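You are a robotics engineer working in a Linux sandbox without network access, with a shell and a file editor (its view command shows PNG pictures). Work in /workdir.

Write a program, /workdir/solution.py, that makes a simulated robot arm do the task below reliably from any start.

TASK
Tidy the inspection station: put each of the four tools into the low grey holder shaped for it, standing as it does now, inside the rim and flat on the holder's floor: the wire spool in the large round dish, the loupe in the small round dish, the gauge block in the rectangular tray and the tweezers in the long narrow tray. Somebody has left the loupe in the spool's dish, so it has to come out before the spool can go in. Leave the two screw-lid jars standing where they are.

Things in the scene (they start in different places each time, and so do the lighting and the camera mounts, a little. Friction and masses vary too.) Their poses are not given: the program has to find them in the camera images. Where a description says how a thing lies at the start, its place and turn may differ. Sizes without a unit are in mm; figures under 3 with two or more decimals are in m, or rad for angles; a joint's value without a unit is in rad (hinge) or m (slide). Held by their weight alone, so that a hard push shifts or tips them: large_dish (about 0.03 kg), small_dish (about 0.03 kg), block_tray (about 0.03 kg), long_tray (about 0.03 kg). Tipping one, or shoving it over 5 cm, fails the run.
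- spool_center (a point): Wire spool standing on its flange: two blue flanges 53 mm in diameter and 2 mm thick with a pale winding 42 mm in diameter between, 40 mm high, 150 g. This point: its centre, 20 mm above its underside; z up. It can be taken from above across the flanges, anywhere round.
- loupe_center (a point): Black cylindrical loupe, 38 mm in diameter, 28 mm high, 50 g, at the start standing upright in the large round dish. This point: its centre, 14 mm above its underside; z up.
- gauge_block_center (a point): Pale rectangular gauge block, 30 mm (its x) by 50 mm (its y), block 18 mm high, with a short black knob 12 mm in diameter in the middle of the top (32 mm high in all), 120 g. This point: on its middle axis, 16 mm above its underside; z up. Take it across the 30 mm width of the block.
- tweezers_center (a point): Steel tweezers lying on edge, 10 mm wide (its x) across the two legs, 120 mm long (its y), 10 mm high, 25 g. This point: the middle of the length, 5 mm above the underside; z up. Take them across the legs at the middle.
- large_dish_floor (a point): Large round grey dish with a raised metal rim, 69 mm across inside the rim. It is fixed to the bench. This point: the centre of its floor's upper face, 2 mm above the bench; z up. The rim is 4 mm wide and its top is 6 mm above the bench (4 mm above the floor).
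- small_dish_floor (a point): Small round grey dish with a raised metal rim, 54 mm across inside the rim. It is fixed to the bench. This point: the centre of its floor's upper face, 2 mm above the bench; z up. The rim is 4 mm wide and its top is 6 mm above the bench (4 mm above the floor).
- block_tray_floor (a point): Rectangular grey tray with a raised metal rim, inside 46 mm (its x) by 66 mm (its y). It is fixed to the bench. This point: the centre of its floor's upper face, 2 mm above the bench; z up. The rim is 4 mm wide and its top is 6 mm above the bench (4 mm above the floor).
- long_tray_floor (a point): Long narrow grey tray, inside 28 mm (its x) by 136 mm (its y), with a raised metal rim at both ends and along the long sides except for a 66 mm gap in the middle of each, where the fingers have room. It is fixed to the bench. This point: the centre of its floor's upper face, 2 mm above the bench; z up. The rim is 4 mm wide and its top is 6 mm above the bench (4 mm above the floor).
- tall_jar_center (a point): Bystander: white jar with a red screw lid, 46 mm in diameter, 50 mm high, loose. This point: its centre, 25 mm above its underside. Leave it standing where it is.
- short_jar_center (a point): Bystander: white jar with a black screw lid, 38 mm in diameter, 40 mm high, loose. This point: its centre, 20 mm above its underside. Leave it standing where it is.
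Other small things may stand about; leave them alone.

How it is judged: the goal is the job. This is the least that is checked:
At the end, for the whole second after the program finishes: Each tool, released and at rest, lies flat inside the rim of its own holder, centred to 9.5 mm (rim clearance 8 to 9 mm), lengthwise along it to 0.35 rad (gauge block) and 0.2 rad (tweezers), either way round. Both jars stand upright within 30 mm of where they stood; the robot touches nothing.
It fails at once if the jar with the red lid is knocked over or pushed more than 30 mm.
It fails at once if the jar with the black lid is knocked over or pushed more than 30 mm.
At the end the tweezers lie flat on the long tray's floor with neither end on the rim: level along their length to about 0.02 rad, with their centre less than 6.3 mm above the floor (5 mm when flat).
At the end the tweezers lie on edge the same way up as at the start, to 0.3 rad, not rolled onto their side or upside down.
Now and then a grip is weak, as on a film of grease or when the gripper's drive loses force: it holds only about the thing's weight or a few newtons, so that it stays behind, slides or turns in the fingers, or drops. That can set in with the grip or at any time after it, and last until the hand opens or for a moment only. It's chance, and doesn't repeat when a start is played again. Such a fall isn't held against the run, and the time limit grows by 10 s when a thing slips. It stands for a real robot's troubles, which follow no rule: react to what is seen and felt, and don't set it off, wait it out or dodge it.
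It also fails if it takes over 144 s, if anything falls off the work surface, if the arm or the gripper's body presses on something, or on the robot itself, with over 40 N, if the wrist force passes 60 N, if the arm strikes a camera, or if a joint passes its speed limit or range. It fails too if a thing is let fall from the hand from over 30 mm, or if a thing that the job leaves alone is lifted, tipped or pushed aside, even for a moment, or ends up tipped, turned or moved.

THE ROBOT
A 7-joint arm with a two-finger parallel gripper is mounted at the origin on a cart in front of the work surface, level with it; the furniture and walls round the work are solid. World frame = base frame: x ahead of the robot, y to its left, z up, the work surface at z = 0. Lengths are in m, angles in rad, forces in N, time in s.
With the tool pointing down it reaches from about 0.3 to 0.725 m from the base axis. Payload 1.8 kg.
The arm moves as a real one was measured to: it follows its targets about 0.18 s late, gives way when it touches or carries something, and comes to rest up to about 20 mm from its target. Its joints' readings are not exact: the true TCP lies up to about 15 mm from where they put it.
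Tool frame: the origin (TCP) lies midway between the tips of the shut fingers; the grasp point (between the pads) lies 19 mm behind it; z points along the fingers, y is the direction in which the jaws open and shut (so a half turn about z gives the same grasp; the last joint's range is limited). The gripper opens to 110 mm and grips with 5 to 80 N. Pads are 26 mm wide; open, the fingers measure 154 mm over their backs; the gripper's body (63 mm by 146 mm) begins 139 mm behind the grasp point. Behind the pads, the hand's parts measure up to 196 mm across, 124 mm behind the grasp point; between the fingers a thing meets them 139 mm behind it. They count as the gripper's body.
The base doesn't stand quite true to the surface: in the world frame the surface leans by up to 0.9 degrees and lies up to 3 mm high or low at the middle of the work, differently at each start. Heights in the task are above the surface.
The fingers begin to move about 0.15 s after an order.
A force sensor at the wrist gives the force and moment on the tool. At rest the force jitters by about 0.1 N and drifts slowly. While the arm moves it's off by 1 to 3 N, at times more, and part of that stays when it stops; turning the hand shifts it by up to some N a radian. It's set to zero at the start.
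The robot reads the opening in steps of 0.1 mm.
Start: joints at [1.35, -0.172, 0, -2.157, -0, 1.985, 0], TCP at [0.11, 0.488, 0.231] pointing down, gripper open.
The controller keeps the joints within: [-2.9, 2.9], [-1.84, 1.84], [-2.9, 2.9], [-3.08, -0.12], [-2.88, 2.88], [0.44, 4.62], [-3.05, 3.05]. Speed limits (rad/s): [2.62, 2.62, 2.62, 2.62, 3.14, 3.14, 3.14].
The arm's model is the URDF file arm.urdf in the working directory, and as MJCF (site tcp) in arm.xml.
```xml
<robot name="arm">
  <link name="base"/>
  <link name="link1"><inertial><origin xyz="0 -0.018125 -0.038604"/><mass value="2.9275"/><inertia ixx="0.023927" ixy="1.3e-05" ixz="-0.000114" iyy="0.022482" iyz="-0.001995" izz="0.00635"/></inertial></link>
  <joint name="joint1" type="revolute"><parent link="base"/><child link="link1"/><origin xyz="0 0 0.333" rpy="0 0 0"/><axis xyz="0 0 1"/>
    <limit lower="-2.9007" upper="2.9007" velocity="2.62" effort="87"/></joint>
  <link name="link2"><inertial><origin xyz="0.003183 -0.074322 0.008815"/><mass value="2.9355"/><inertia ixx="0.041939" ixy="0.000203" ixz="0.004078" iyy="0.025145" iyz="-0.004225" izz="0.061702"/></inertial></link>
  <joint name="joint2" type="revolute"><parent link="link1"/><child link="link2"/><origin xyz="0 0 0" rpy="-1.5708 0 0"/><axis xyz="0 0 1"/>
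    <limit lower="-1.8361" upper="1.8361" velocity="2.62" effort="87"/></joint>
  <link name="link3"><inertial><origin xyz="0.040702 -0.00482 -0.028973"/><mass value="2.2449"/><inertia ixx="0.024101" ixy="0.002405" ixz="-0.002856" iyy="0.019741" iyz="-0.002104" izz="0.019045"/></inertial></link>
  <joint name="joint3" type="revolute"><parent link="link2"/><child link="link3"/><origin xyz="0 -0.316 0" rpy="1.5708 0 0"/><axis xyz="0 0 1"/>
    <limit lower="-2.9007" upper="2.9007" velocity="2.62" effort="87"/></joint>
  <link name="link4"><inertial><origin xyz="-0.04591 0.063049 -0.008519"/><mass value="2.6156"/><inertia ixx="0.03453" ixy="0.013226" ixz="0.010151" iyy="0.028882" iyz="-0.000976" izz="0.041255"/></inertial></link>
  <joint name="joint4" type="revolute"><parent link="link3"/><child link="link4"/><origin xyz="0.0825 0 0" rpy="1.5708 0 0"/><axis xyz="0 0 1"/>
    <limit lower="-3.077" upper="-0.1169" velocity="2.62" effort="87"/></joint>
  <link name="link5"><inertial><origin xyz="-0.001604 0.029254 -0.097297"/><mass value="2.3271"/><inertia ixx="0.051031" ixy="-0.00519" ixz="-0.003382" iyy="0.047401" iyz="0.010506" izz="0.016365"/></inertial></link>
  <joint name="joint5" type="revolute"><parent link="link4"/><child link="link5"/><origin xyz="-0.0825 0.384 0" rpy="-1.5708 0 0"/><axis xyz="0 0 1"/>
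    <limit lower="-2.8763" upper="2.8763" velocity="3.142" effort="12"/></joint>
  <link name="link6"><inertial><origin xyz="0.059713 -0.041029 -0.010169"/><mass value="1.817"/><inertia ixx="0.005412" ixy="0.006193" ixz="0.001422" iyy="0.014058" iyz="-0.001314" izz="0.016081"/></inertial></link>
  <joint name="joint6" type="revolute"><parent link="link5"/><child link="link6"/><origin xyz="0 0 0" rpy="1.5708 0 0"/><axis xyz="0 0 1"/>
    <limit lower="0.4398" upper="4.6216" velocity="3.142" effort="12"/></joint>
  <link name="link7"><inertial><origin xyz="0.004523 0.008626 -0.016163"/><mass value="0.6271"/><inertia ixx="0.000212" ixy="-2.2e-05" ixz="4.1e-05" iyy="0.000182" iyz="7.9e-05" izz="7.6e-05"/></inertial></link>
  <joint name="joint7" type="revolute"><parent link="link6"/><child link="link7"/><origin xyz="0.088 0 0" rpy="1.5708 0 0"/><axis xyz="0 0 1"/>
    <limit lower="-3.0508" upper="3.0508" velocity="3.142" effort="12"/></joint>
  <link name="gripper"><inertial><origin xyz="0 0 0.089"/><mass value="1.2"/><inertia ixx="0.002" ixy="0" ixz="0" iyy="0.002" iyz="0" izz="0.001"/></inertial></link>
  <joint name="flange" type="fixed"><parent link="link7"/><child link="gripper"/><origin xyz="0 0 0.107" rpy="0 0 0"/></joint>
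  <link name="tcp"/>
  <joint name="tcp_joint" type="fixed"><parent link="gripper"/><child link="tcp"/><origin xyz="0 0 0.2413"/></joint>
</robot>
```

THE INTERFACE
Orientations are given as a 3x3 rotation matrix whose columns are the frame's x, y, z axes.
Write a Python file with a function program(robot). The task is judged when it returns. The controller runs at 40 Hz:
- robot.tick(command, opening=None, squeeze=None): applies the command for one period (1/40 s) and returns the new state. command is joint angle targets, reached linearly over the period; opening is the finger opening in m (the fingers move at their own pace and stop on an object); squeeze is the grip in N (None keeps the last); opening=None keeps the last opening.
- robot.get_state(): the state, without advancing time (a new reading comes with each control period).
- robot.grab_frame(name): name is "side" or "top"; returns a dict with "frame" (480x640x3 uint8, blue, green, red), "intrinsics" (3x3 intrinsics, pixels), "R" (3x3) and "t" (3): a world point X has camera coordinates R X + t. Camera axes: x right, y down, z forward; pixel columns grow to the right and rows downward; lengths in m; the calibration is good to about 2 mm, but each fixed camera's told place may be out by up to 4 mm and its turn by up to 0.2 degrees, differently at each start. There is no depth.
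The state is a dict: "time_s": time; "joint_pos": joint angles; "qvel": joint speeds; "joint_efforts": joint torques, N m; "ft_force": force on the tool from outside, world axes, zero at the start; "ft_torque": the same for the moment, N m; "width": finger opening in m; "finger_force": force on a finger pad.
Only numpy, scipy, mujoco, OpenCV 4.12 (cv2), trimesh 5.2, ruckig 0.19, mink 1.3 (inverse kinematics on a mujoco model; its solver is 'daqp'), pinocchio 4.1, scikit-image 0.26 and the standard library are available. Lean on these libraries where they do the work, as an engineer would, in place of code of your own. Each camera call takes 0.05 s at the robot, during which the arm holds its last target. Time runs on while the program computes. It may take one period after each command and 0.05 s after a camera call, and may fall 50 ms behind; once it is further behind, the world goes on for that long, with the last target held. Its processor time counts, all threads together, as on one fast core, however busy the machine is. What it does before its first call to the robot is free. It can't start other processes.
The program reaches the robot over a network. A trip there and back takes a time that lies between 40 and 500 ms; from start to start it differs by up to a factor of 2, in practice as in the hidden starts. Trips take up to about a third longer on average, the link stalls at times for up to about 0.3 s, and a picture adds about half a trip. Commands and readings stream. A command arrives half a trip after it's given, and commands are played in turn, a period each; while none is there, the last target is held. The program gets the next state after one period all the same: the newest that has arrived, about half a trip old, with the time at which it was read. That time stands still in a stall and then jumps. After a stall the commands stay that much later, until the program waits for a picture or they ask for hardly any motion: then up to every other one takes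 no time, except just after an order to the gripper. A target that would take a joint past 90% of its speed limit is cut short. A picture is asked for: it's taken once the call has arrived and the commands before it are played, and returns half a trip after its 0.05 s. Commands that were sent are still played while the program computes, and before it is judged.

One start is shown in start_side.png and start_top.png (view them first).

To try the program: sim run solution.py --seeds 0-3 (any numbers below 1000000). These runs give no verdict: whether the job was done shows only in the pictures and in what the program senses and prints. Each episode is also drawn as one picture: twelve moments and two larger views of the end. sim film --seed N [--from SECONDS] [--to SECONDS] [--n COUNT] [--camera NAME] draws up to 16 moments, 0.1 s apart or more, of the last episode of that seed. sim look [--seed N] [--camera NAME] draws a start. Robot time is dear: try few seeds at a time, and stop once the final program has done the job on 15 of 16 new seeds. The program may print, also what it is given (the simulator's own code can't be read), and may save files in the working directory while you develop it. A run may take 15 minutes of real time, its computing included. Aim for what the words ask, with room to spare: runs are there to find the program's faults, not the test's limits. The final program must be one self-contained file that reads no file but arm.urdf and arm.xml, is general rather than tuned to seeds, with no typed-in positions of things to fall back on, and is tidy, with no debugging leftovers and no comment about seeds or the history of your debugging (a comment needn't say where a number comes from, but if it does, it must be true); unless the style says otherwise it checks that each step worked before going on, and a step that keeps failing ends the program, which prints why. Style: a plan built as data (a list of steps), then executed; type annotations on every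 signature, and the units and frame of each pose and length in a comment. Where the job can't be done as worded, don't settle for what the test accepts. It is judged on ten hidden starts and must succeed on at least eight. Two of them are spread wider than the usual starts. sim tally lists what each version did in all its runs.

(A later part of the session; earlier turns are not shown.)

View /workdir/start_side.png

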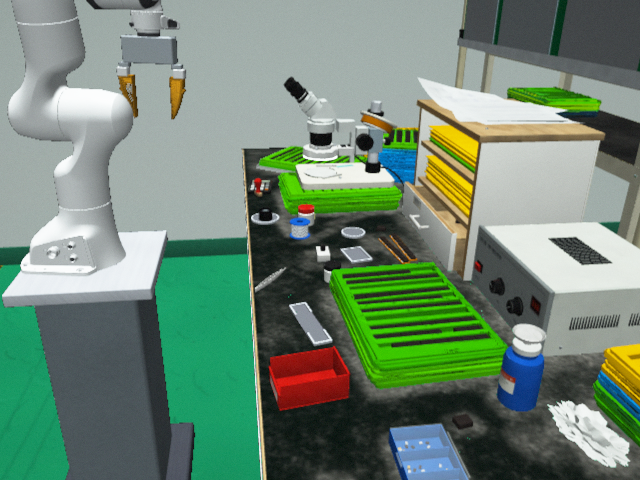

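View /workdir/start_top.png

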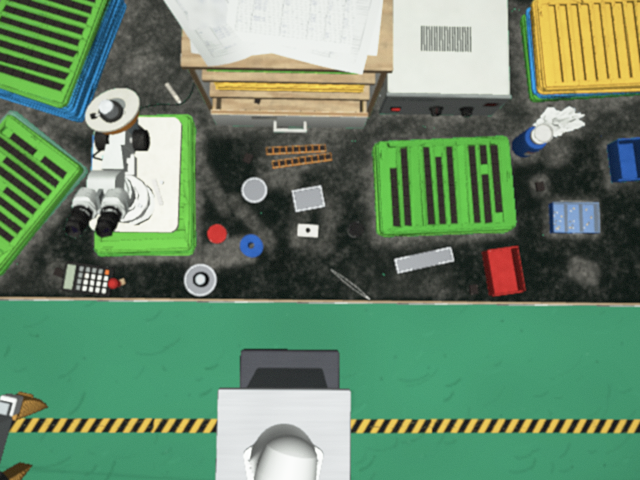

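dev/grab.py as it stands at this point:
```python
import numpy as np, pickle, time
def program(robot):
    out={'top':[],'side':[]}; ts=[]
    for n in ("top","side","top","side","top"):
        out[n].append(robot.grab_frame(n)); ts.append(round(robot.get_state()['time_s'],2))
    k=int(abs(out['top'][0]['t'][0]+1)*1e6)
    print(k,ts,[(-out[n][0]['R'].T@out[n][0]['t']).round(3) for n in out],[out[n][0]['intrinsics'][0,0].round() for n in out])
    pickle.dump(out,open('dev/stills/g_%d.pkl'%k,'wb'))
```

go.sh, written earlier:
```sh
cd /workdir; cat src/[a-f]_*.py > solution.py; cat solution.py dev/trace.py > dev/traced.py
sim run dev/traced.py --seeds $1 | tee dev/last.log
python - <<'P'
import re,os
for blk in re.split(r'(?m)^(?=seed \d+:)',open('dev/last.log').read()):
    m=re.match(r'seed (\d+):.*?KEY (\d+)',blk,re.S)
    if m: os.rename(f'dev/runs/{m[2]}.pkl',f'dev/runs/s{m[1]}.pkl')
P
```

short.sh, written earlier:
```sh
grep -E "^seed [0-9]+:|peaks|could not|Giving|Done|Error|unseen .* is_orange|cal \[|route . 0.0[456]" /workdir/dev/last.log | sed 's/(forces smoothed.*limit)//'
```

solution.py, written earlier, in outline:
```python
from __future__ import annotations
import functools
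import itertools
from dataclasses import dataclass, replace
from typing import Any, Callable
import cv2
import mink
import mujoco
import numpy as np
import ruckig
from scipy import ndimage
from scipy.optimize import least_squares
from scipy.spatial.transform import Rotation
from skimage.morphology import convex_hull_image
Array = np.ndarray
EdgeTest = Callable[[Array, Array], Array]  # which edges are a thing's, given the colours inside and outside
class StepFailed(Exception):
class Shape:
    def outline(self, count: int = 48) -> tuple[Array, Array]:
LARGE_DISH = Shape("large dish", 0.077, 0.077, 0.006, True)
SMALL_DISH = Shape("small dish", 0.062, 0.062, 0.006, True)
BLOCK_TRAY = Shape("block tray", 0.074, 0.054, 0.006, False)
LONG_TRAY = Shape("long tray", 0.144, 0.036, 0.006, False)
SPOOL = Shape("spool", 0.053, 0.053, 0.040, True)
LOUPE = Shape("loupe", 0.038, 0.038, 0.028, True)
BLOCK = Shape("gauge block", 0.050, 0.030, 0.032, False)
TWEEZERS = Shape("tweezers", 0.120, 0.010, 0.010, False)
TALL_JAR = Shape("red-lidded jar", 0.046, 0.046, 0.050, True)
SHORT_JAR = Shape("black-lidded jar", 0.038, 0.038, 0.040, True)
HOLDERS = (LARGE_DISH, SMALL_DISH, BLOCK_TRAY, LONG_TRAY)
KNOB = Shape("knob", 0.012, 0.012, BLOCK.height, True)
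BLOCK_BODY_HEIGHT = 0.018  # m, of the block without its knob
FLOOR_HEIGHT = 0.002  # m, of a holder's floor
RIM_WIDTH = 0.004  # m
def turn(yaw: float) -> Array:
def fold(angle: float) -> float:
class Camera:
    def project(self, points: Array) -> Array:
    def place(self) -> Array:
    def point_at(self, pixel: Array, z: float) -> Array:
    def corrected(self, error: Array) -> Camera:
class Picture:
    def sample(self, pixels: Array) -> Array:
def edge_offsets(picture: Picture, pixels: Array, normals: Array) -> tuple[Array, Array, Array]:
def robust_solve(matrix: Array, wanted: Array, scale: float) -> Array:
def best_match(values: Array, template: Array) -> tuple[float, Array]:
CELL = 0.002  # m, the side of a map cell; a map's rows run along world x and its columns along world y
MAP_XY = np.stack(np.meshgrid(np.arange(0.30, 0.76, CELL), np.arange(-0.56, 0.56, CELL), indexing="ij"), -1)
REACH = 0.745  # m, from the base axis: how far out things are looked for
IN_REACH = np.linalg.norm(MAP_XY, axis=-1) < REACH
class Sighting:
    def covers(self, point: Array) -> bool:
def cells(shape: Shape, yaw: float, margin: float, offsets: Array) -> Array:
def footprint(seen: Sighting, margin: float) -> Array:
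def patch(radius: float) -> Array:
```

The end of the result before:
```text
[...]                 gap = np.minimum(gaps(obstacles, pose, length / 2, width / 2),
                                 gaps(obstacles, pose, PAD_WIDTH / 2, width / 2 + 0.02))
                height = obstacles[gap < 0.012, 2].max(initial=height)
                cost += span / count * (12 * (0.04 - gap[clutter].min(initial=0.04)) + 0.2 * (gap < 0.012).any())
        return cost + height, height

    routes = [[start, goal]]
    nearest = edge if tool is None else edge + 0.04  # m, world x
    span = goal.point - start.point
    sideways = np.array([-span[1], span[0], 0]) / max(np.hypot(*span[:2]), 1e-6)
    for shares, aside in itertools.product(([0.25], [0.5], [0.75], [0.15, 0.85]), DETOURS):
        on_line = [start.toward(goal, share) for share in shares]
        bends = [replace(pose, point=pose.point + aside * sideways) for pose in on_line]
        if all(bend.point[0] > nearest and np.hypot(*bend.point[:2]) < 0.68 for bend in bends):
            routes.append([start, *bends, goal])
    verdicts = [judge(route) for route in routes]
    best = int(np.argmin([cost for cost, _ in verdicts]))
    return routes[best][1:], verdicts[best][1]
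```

```bash
cd /workdir && rm dev/stills/g_*; sim run dev/grab.py --seeds 3000-3023 | grep -c ran; cat > dev/p6.py <<'E'
import sys,time,pickle,glob; sys.path.insert(0,'.')
from solution import *
np.set_printoptions(precision=1,suppress=True,linewidth=200)
class R:
    def __init__(s,d): s.d={k:list(v) for k,v in d.items()}
    def grab_frame(s,n): return s.d[n].pop(0)
    def get_state(s): return dict(joint_pos=np.array([1.35,-.172,0,-2.157,0,1.985,0]),width=.11,time_s=0)
ims=[]
for s,fn in enumerate(sorted(glob.glob('dev/stills/g_*'))):
    st=Station(R(pickle.load(open(fn,'rb'))),Kinematics())
    im=plan_view(st.first,.02).astype('u1'); im=cv2.resize(im,None,fx=1.5,fy=1.5)
    px=lambda p:tuple((((np.array(p[:2])-MAP_XY[0,0])/CELL)[::-1]*1.5).round().astype(int))
    try:
        Survey().attempt(st)
        c=st.calibration; print(s,fn[11:],len(c.wanted)//2,abs(c.matrix@((c.values-c.EXPECTED)/c.SPREAD)-c.wanted).max().round(1),c.values[19:]*1e3,end=' ')
        for o in st.obstacles(): cv2.circle(im,px(o),1,(255,0,255),-1)
        pl=build_plan(st)[3:7]
        for k in pl:
            a,b=st.seen[k.tool],st.seen[k.holder]; y,o=k.choose_hand(st.obstacles(k.tool),a,GRIP_PLAYS,0); y2,o2=k.choose_hand(st.obstacles(k.tool,k.holder),b,(.010,),y)
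            r,h=plan_route(st.obstacles(k.tool),Pose(a.point,y),Pose(b.point,y2),k.tool,st.edge)
            print('|',k.tool.name[:2],round(1e3*finger_room(st.obstacles(k.tool),Pose(a.point,y),k.tip_height,o)),round(1e3*finger_room(st.obstacles(k.tool,k.holder,LOUPE),Pose(b.point,y2),k.tip_height,o2)),'h',round(h*1e3),end=' ')
            P=[a.point]+[p.point for p in r]
            for u,v in zip(P,P[1:]): cv2.line(im,px(u),px(v),(0,255,255),1)
            st.seen[k.tool]=Sighting(k.tool,b.point,b.yaw)
        print()
    except StepFailed as e: print(s,fn,'FAIL',e)
    im=np.ascontiguousarray(im[::-1,::-1][:,60:800]); cv2.putText(im,str(s),(5,335),0,.8,(255,255,255),2); ims.append(im)
for j,n in enumerate('ab'): cv2.imwrite(f'/tmp/{n}.png',np.vstack([np.hstack(ims[i:i+2]) for i in range(12*j,12*j+12,2)]))
E
python dev/p6.py
```

View /tmp/a.png

View /tmp/b.png

```text
24
0 g_928906.pkl 3 0.4 [-0.4 -3.5 -5.6] | ga 36 56 h 6 | lo 21 34 h 52 | sp 57 21 h 52 | tw 38 16 h 6 
1 g_932972.pkl 2 0.3 [ 0.8  1.5 -0.1] | tw 46 23 h 6 | lo 51 56 h 6 | ga 6 41 h 42 | sp 97 57 h 6 
2 g_934269.pkl 3 0.3 [ 0.5 -1.6 -0.8] | ga 18 48 h 42 | lo 33 43 h 6 | tw 8 63 h 6 | sp 50 43 h 6 
3 g_936168.pkl 4 0.3 [  0.8   0.4 -11.6] | tw 34 35 h 6 | lo 48 41 h 42 | ga 41 70 h 6 | sp 36 44 h 6 
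4 g_937502.pkl 4 0.3 [0.8 5.9 9.4] | tw 27 35 h 6 | ga 42 21 h 6 | lo 61 45 h 6 | sp 27 25 h 6 
5 g_938189.pkl 3 0.6 [ 0.5 -8.5 -6.9] | ga 10 7 h 52 | lo 50 78 h 42 | sp 68 60 h 6 | tw 23 35 h 6 
6 g_939711.pkl 4 0.4 [ 0.6 -3.8 -2.7] | lo 21 63 h 6 | sp 23 25 h 6 | ga 32 45 h 6 | tw 34 28 h 6 
7 g_939901.pkl 3 0.5 [ 0.8 -5.6  0.7] | tw 36 26 h 6 | lo 20 52 h 34 | sp 108 22 h 6 | ga 46 38 h 6 
8 g_943688.pkl 4 1.0 [ 0.7 -8.8  3.8] | ga 15 5 h 6 | lo 24 21 h 12 | sp 22 22 h 42 | tw 58 33 h 30 
9 g_944127.pkl 3 0.7 [ 0.7 -2.7  9.2] | tw 41 42 h 6 | lo 21 41 h 42 | sp 47 26 h 6 | ga 19 58 h 6 
10 g_945007.pkl 3 0.7 [ 0.2 -5.5 -7.9] | tw 48 54 h 6 | lo 45 21 h 20 | sp 53 43 h 6 | ga 50 16 h 6 
11 g_945044.pkl 4 0.6 [ 0.9 -9.3  6.3] | ga 48 13 h 6 | lo 24 53 h 42 | sp 55 25 h 12 | tw 41 74 h 6 
12 g_948398.pkl 3 0.5 [-0.7 -1.8  6.1] | tw 11 87 h 6 | ga 29 18 h 6 | lo 23 50 h 6 | sp 24 58 h 6 
13 g_949008.pkl 4 0.3 [ 0.6  0.  -7.4] | ga 18 24 h 6 | tw 57 63 h 6 | lo 61 25 h 6 | sp 82 54 h 6 
14 g_949257.pkl 4 0.1 [ 0.2 -0.1  4.9] | tw 68 32 h 6 | lo 56 37 h 6 | sp 36 64 h 6 | ga 76 10 h 6 
15 g_949354.pkl 3 0.7 [ 0.4  5.4 -8.4] | tw 40 38 h 6 | ga 34 8 h 6 | lo 44 23 h 6 | sp 76 49 h 6 
16 g_951089.pkl 4 0.4 [ 0.3 -2.  -9.1] | tw 18 34 h 6 | lo 25 54 h 42 | ga 26 39 h 6 | sp 40 22 h 6 
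17 g_952597.pkl 4 0.6 [  1.    2.1 -10.6] | tw 28 29 h 6 | ga 21 27 h 6 | lo 62 48 h 6 | sp 80 59 h 6 
18 g_954255.pkl 3 0.8 [ 0.4 11.5  0.6] | ga 23 27 h 6 | lo 43 22 h 42 | tw 68 81 h 6 | sp 26 30 h 6 
19 g_957182.pkl 3 0.6 [ 0.  -4.5 -3.8] | lo 23 19 h 42 | sp 43 23 h 6 | ga 51 30 h 6 | tw 8 29 h 6 
20 g_962604.pkl 3 0.3 [ 1.1 -1.2 -6.6] | tw 1 30 h 52 | ga 19 57 h 6 | lo 51 27 h 52 | sp 26 49 h 6 
21 g_965726.pkl 3 0.6 [0.1 6.  5.1] | tw 56 46 h 6 | lo 30 23 h 42 | ga 37 37 h 6 | sp 88 38 h 6 
22 g_975605.pkl 3 0.5 [0.2 4.8 4.7] | ga 37 31 h 6 | lo 40 23 h 52 | sp 66 42 h 12 | tw 39 28 h 6 
23 g_981060.pkl 3 0.9 [-0.1 11.5  1.6] | ga 66 62 h 6 | lo 24 65 h 12 | sp 60 22 h 20 | tw 24 27 h 6
```

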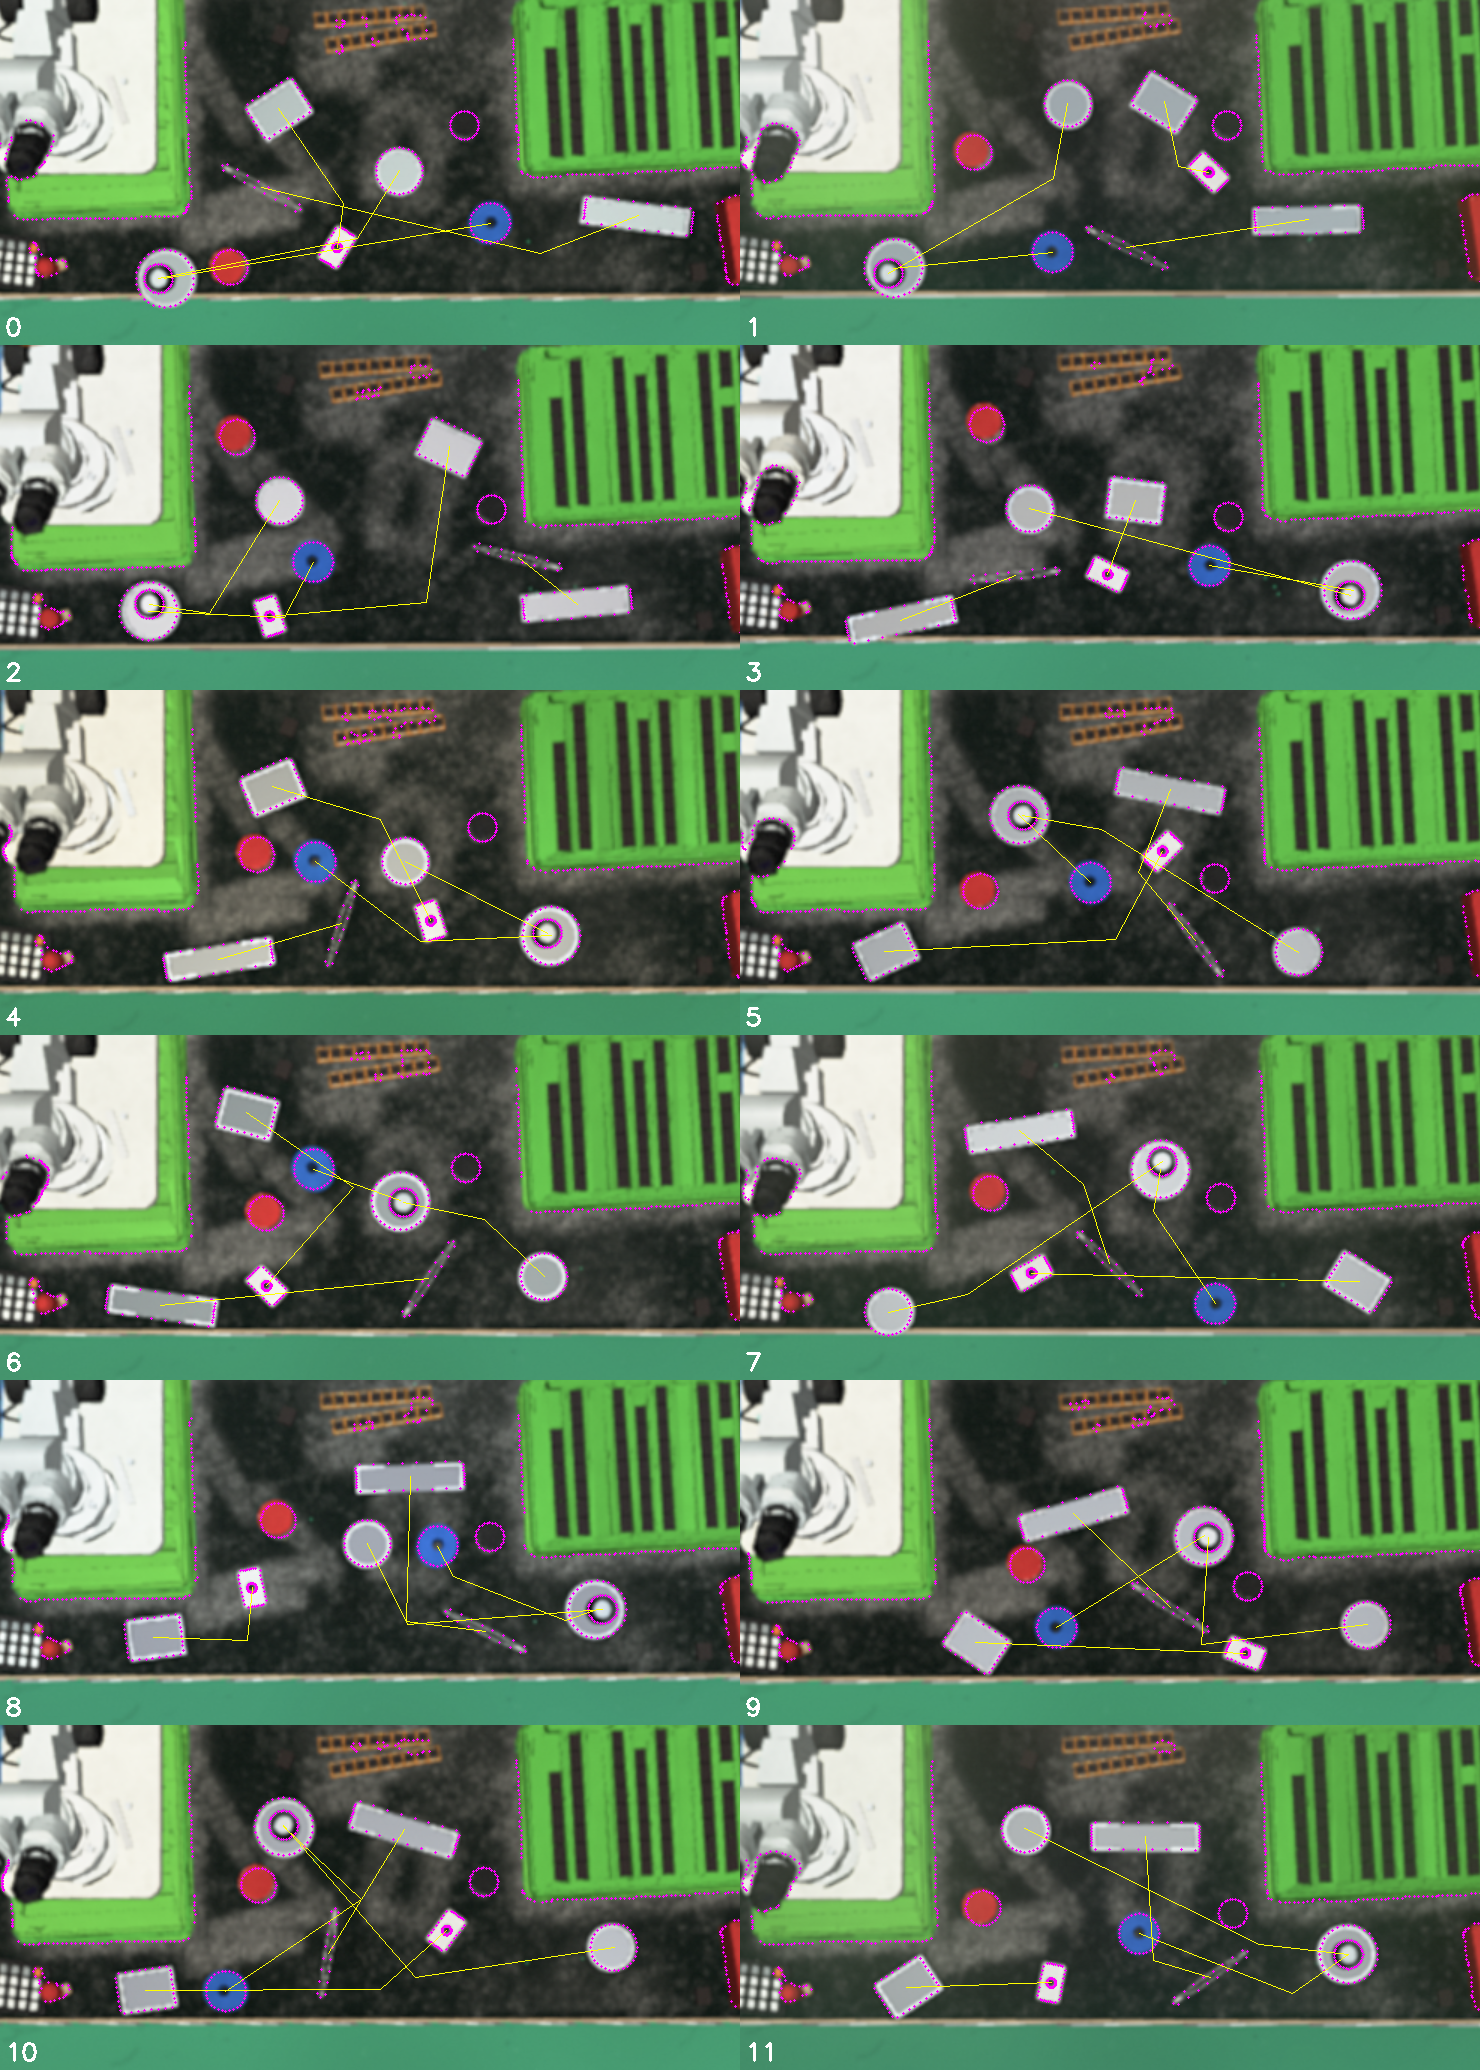

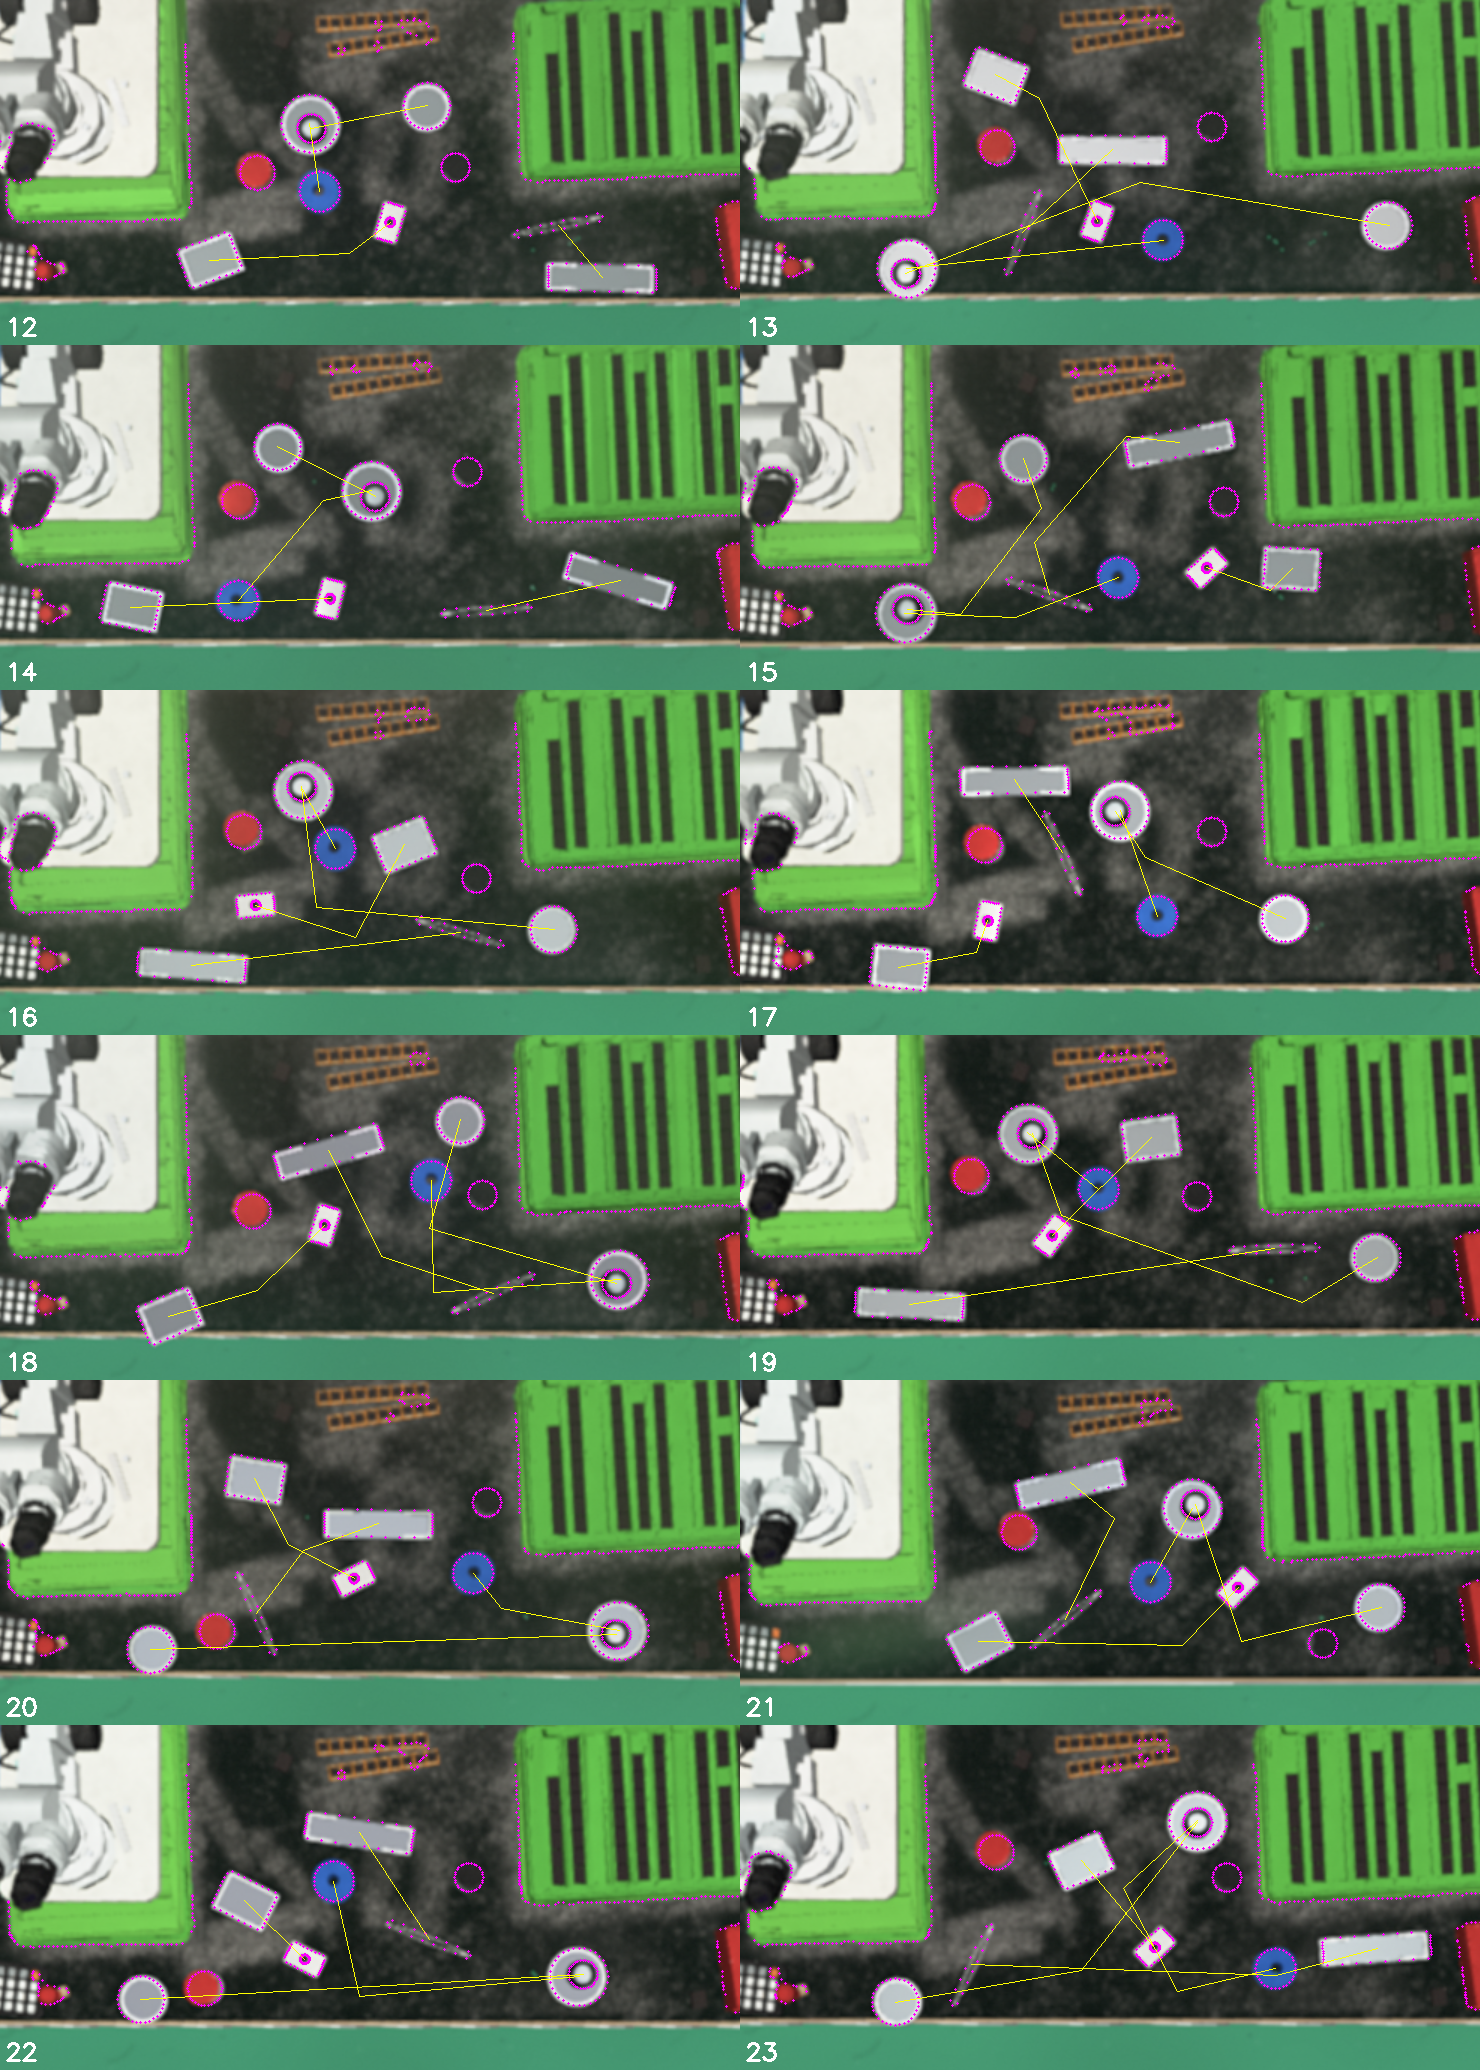

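```bash
cd /workdir && ls -tr --full-time dev/stills/g_* | awk '{print NR-1+3000,$7,$9}' | grep -E "928906|962604|943688"; ls -t pics | head -3; cat dev/go.sh dev/short.sh
```

```text
3013 07:57:03.231567639 dev/stills/g_962604.pkl
3017 07:57:15.163567103 dev/stills/g_943688.pkl
3023 07:57:30.499566415 dev/stills/g_928906.pkl
film_51_2005.png
film_51_2004.png
film_51_2003.png
cd /workdir; cat src/[a-f]_*.py > solution.py; cat solution.py dev/trace.py $2 > dev/traced.py
sim run dev/traced.py --seeds $1 | tee dev/last.log
python - <<'P'
import re,os
for blk in re.split(r'(?m)^(?=seed \d+:)',open('dev/last.log').read()):
    m=re.match(r'seed (\d+):.*?KEY (\d+)',blk,re.S)
    if m: os.rename(f'dev/runs/{m[2]}.pkl',f'dev/runs/s{m[1]}.pkl')
P
grep -E "^seed [0-9]+:|peaks|could not|Giving|Done|Error|unseen .* finger|cal \[|route . 0.0[456]" /workdir/dev/last.log | sed 's/(forces smoothed.*limit)//'
```

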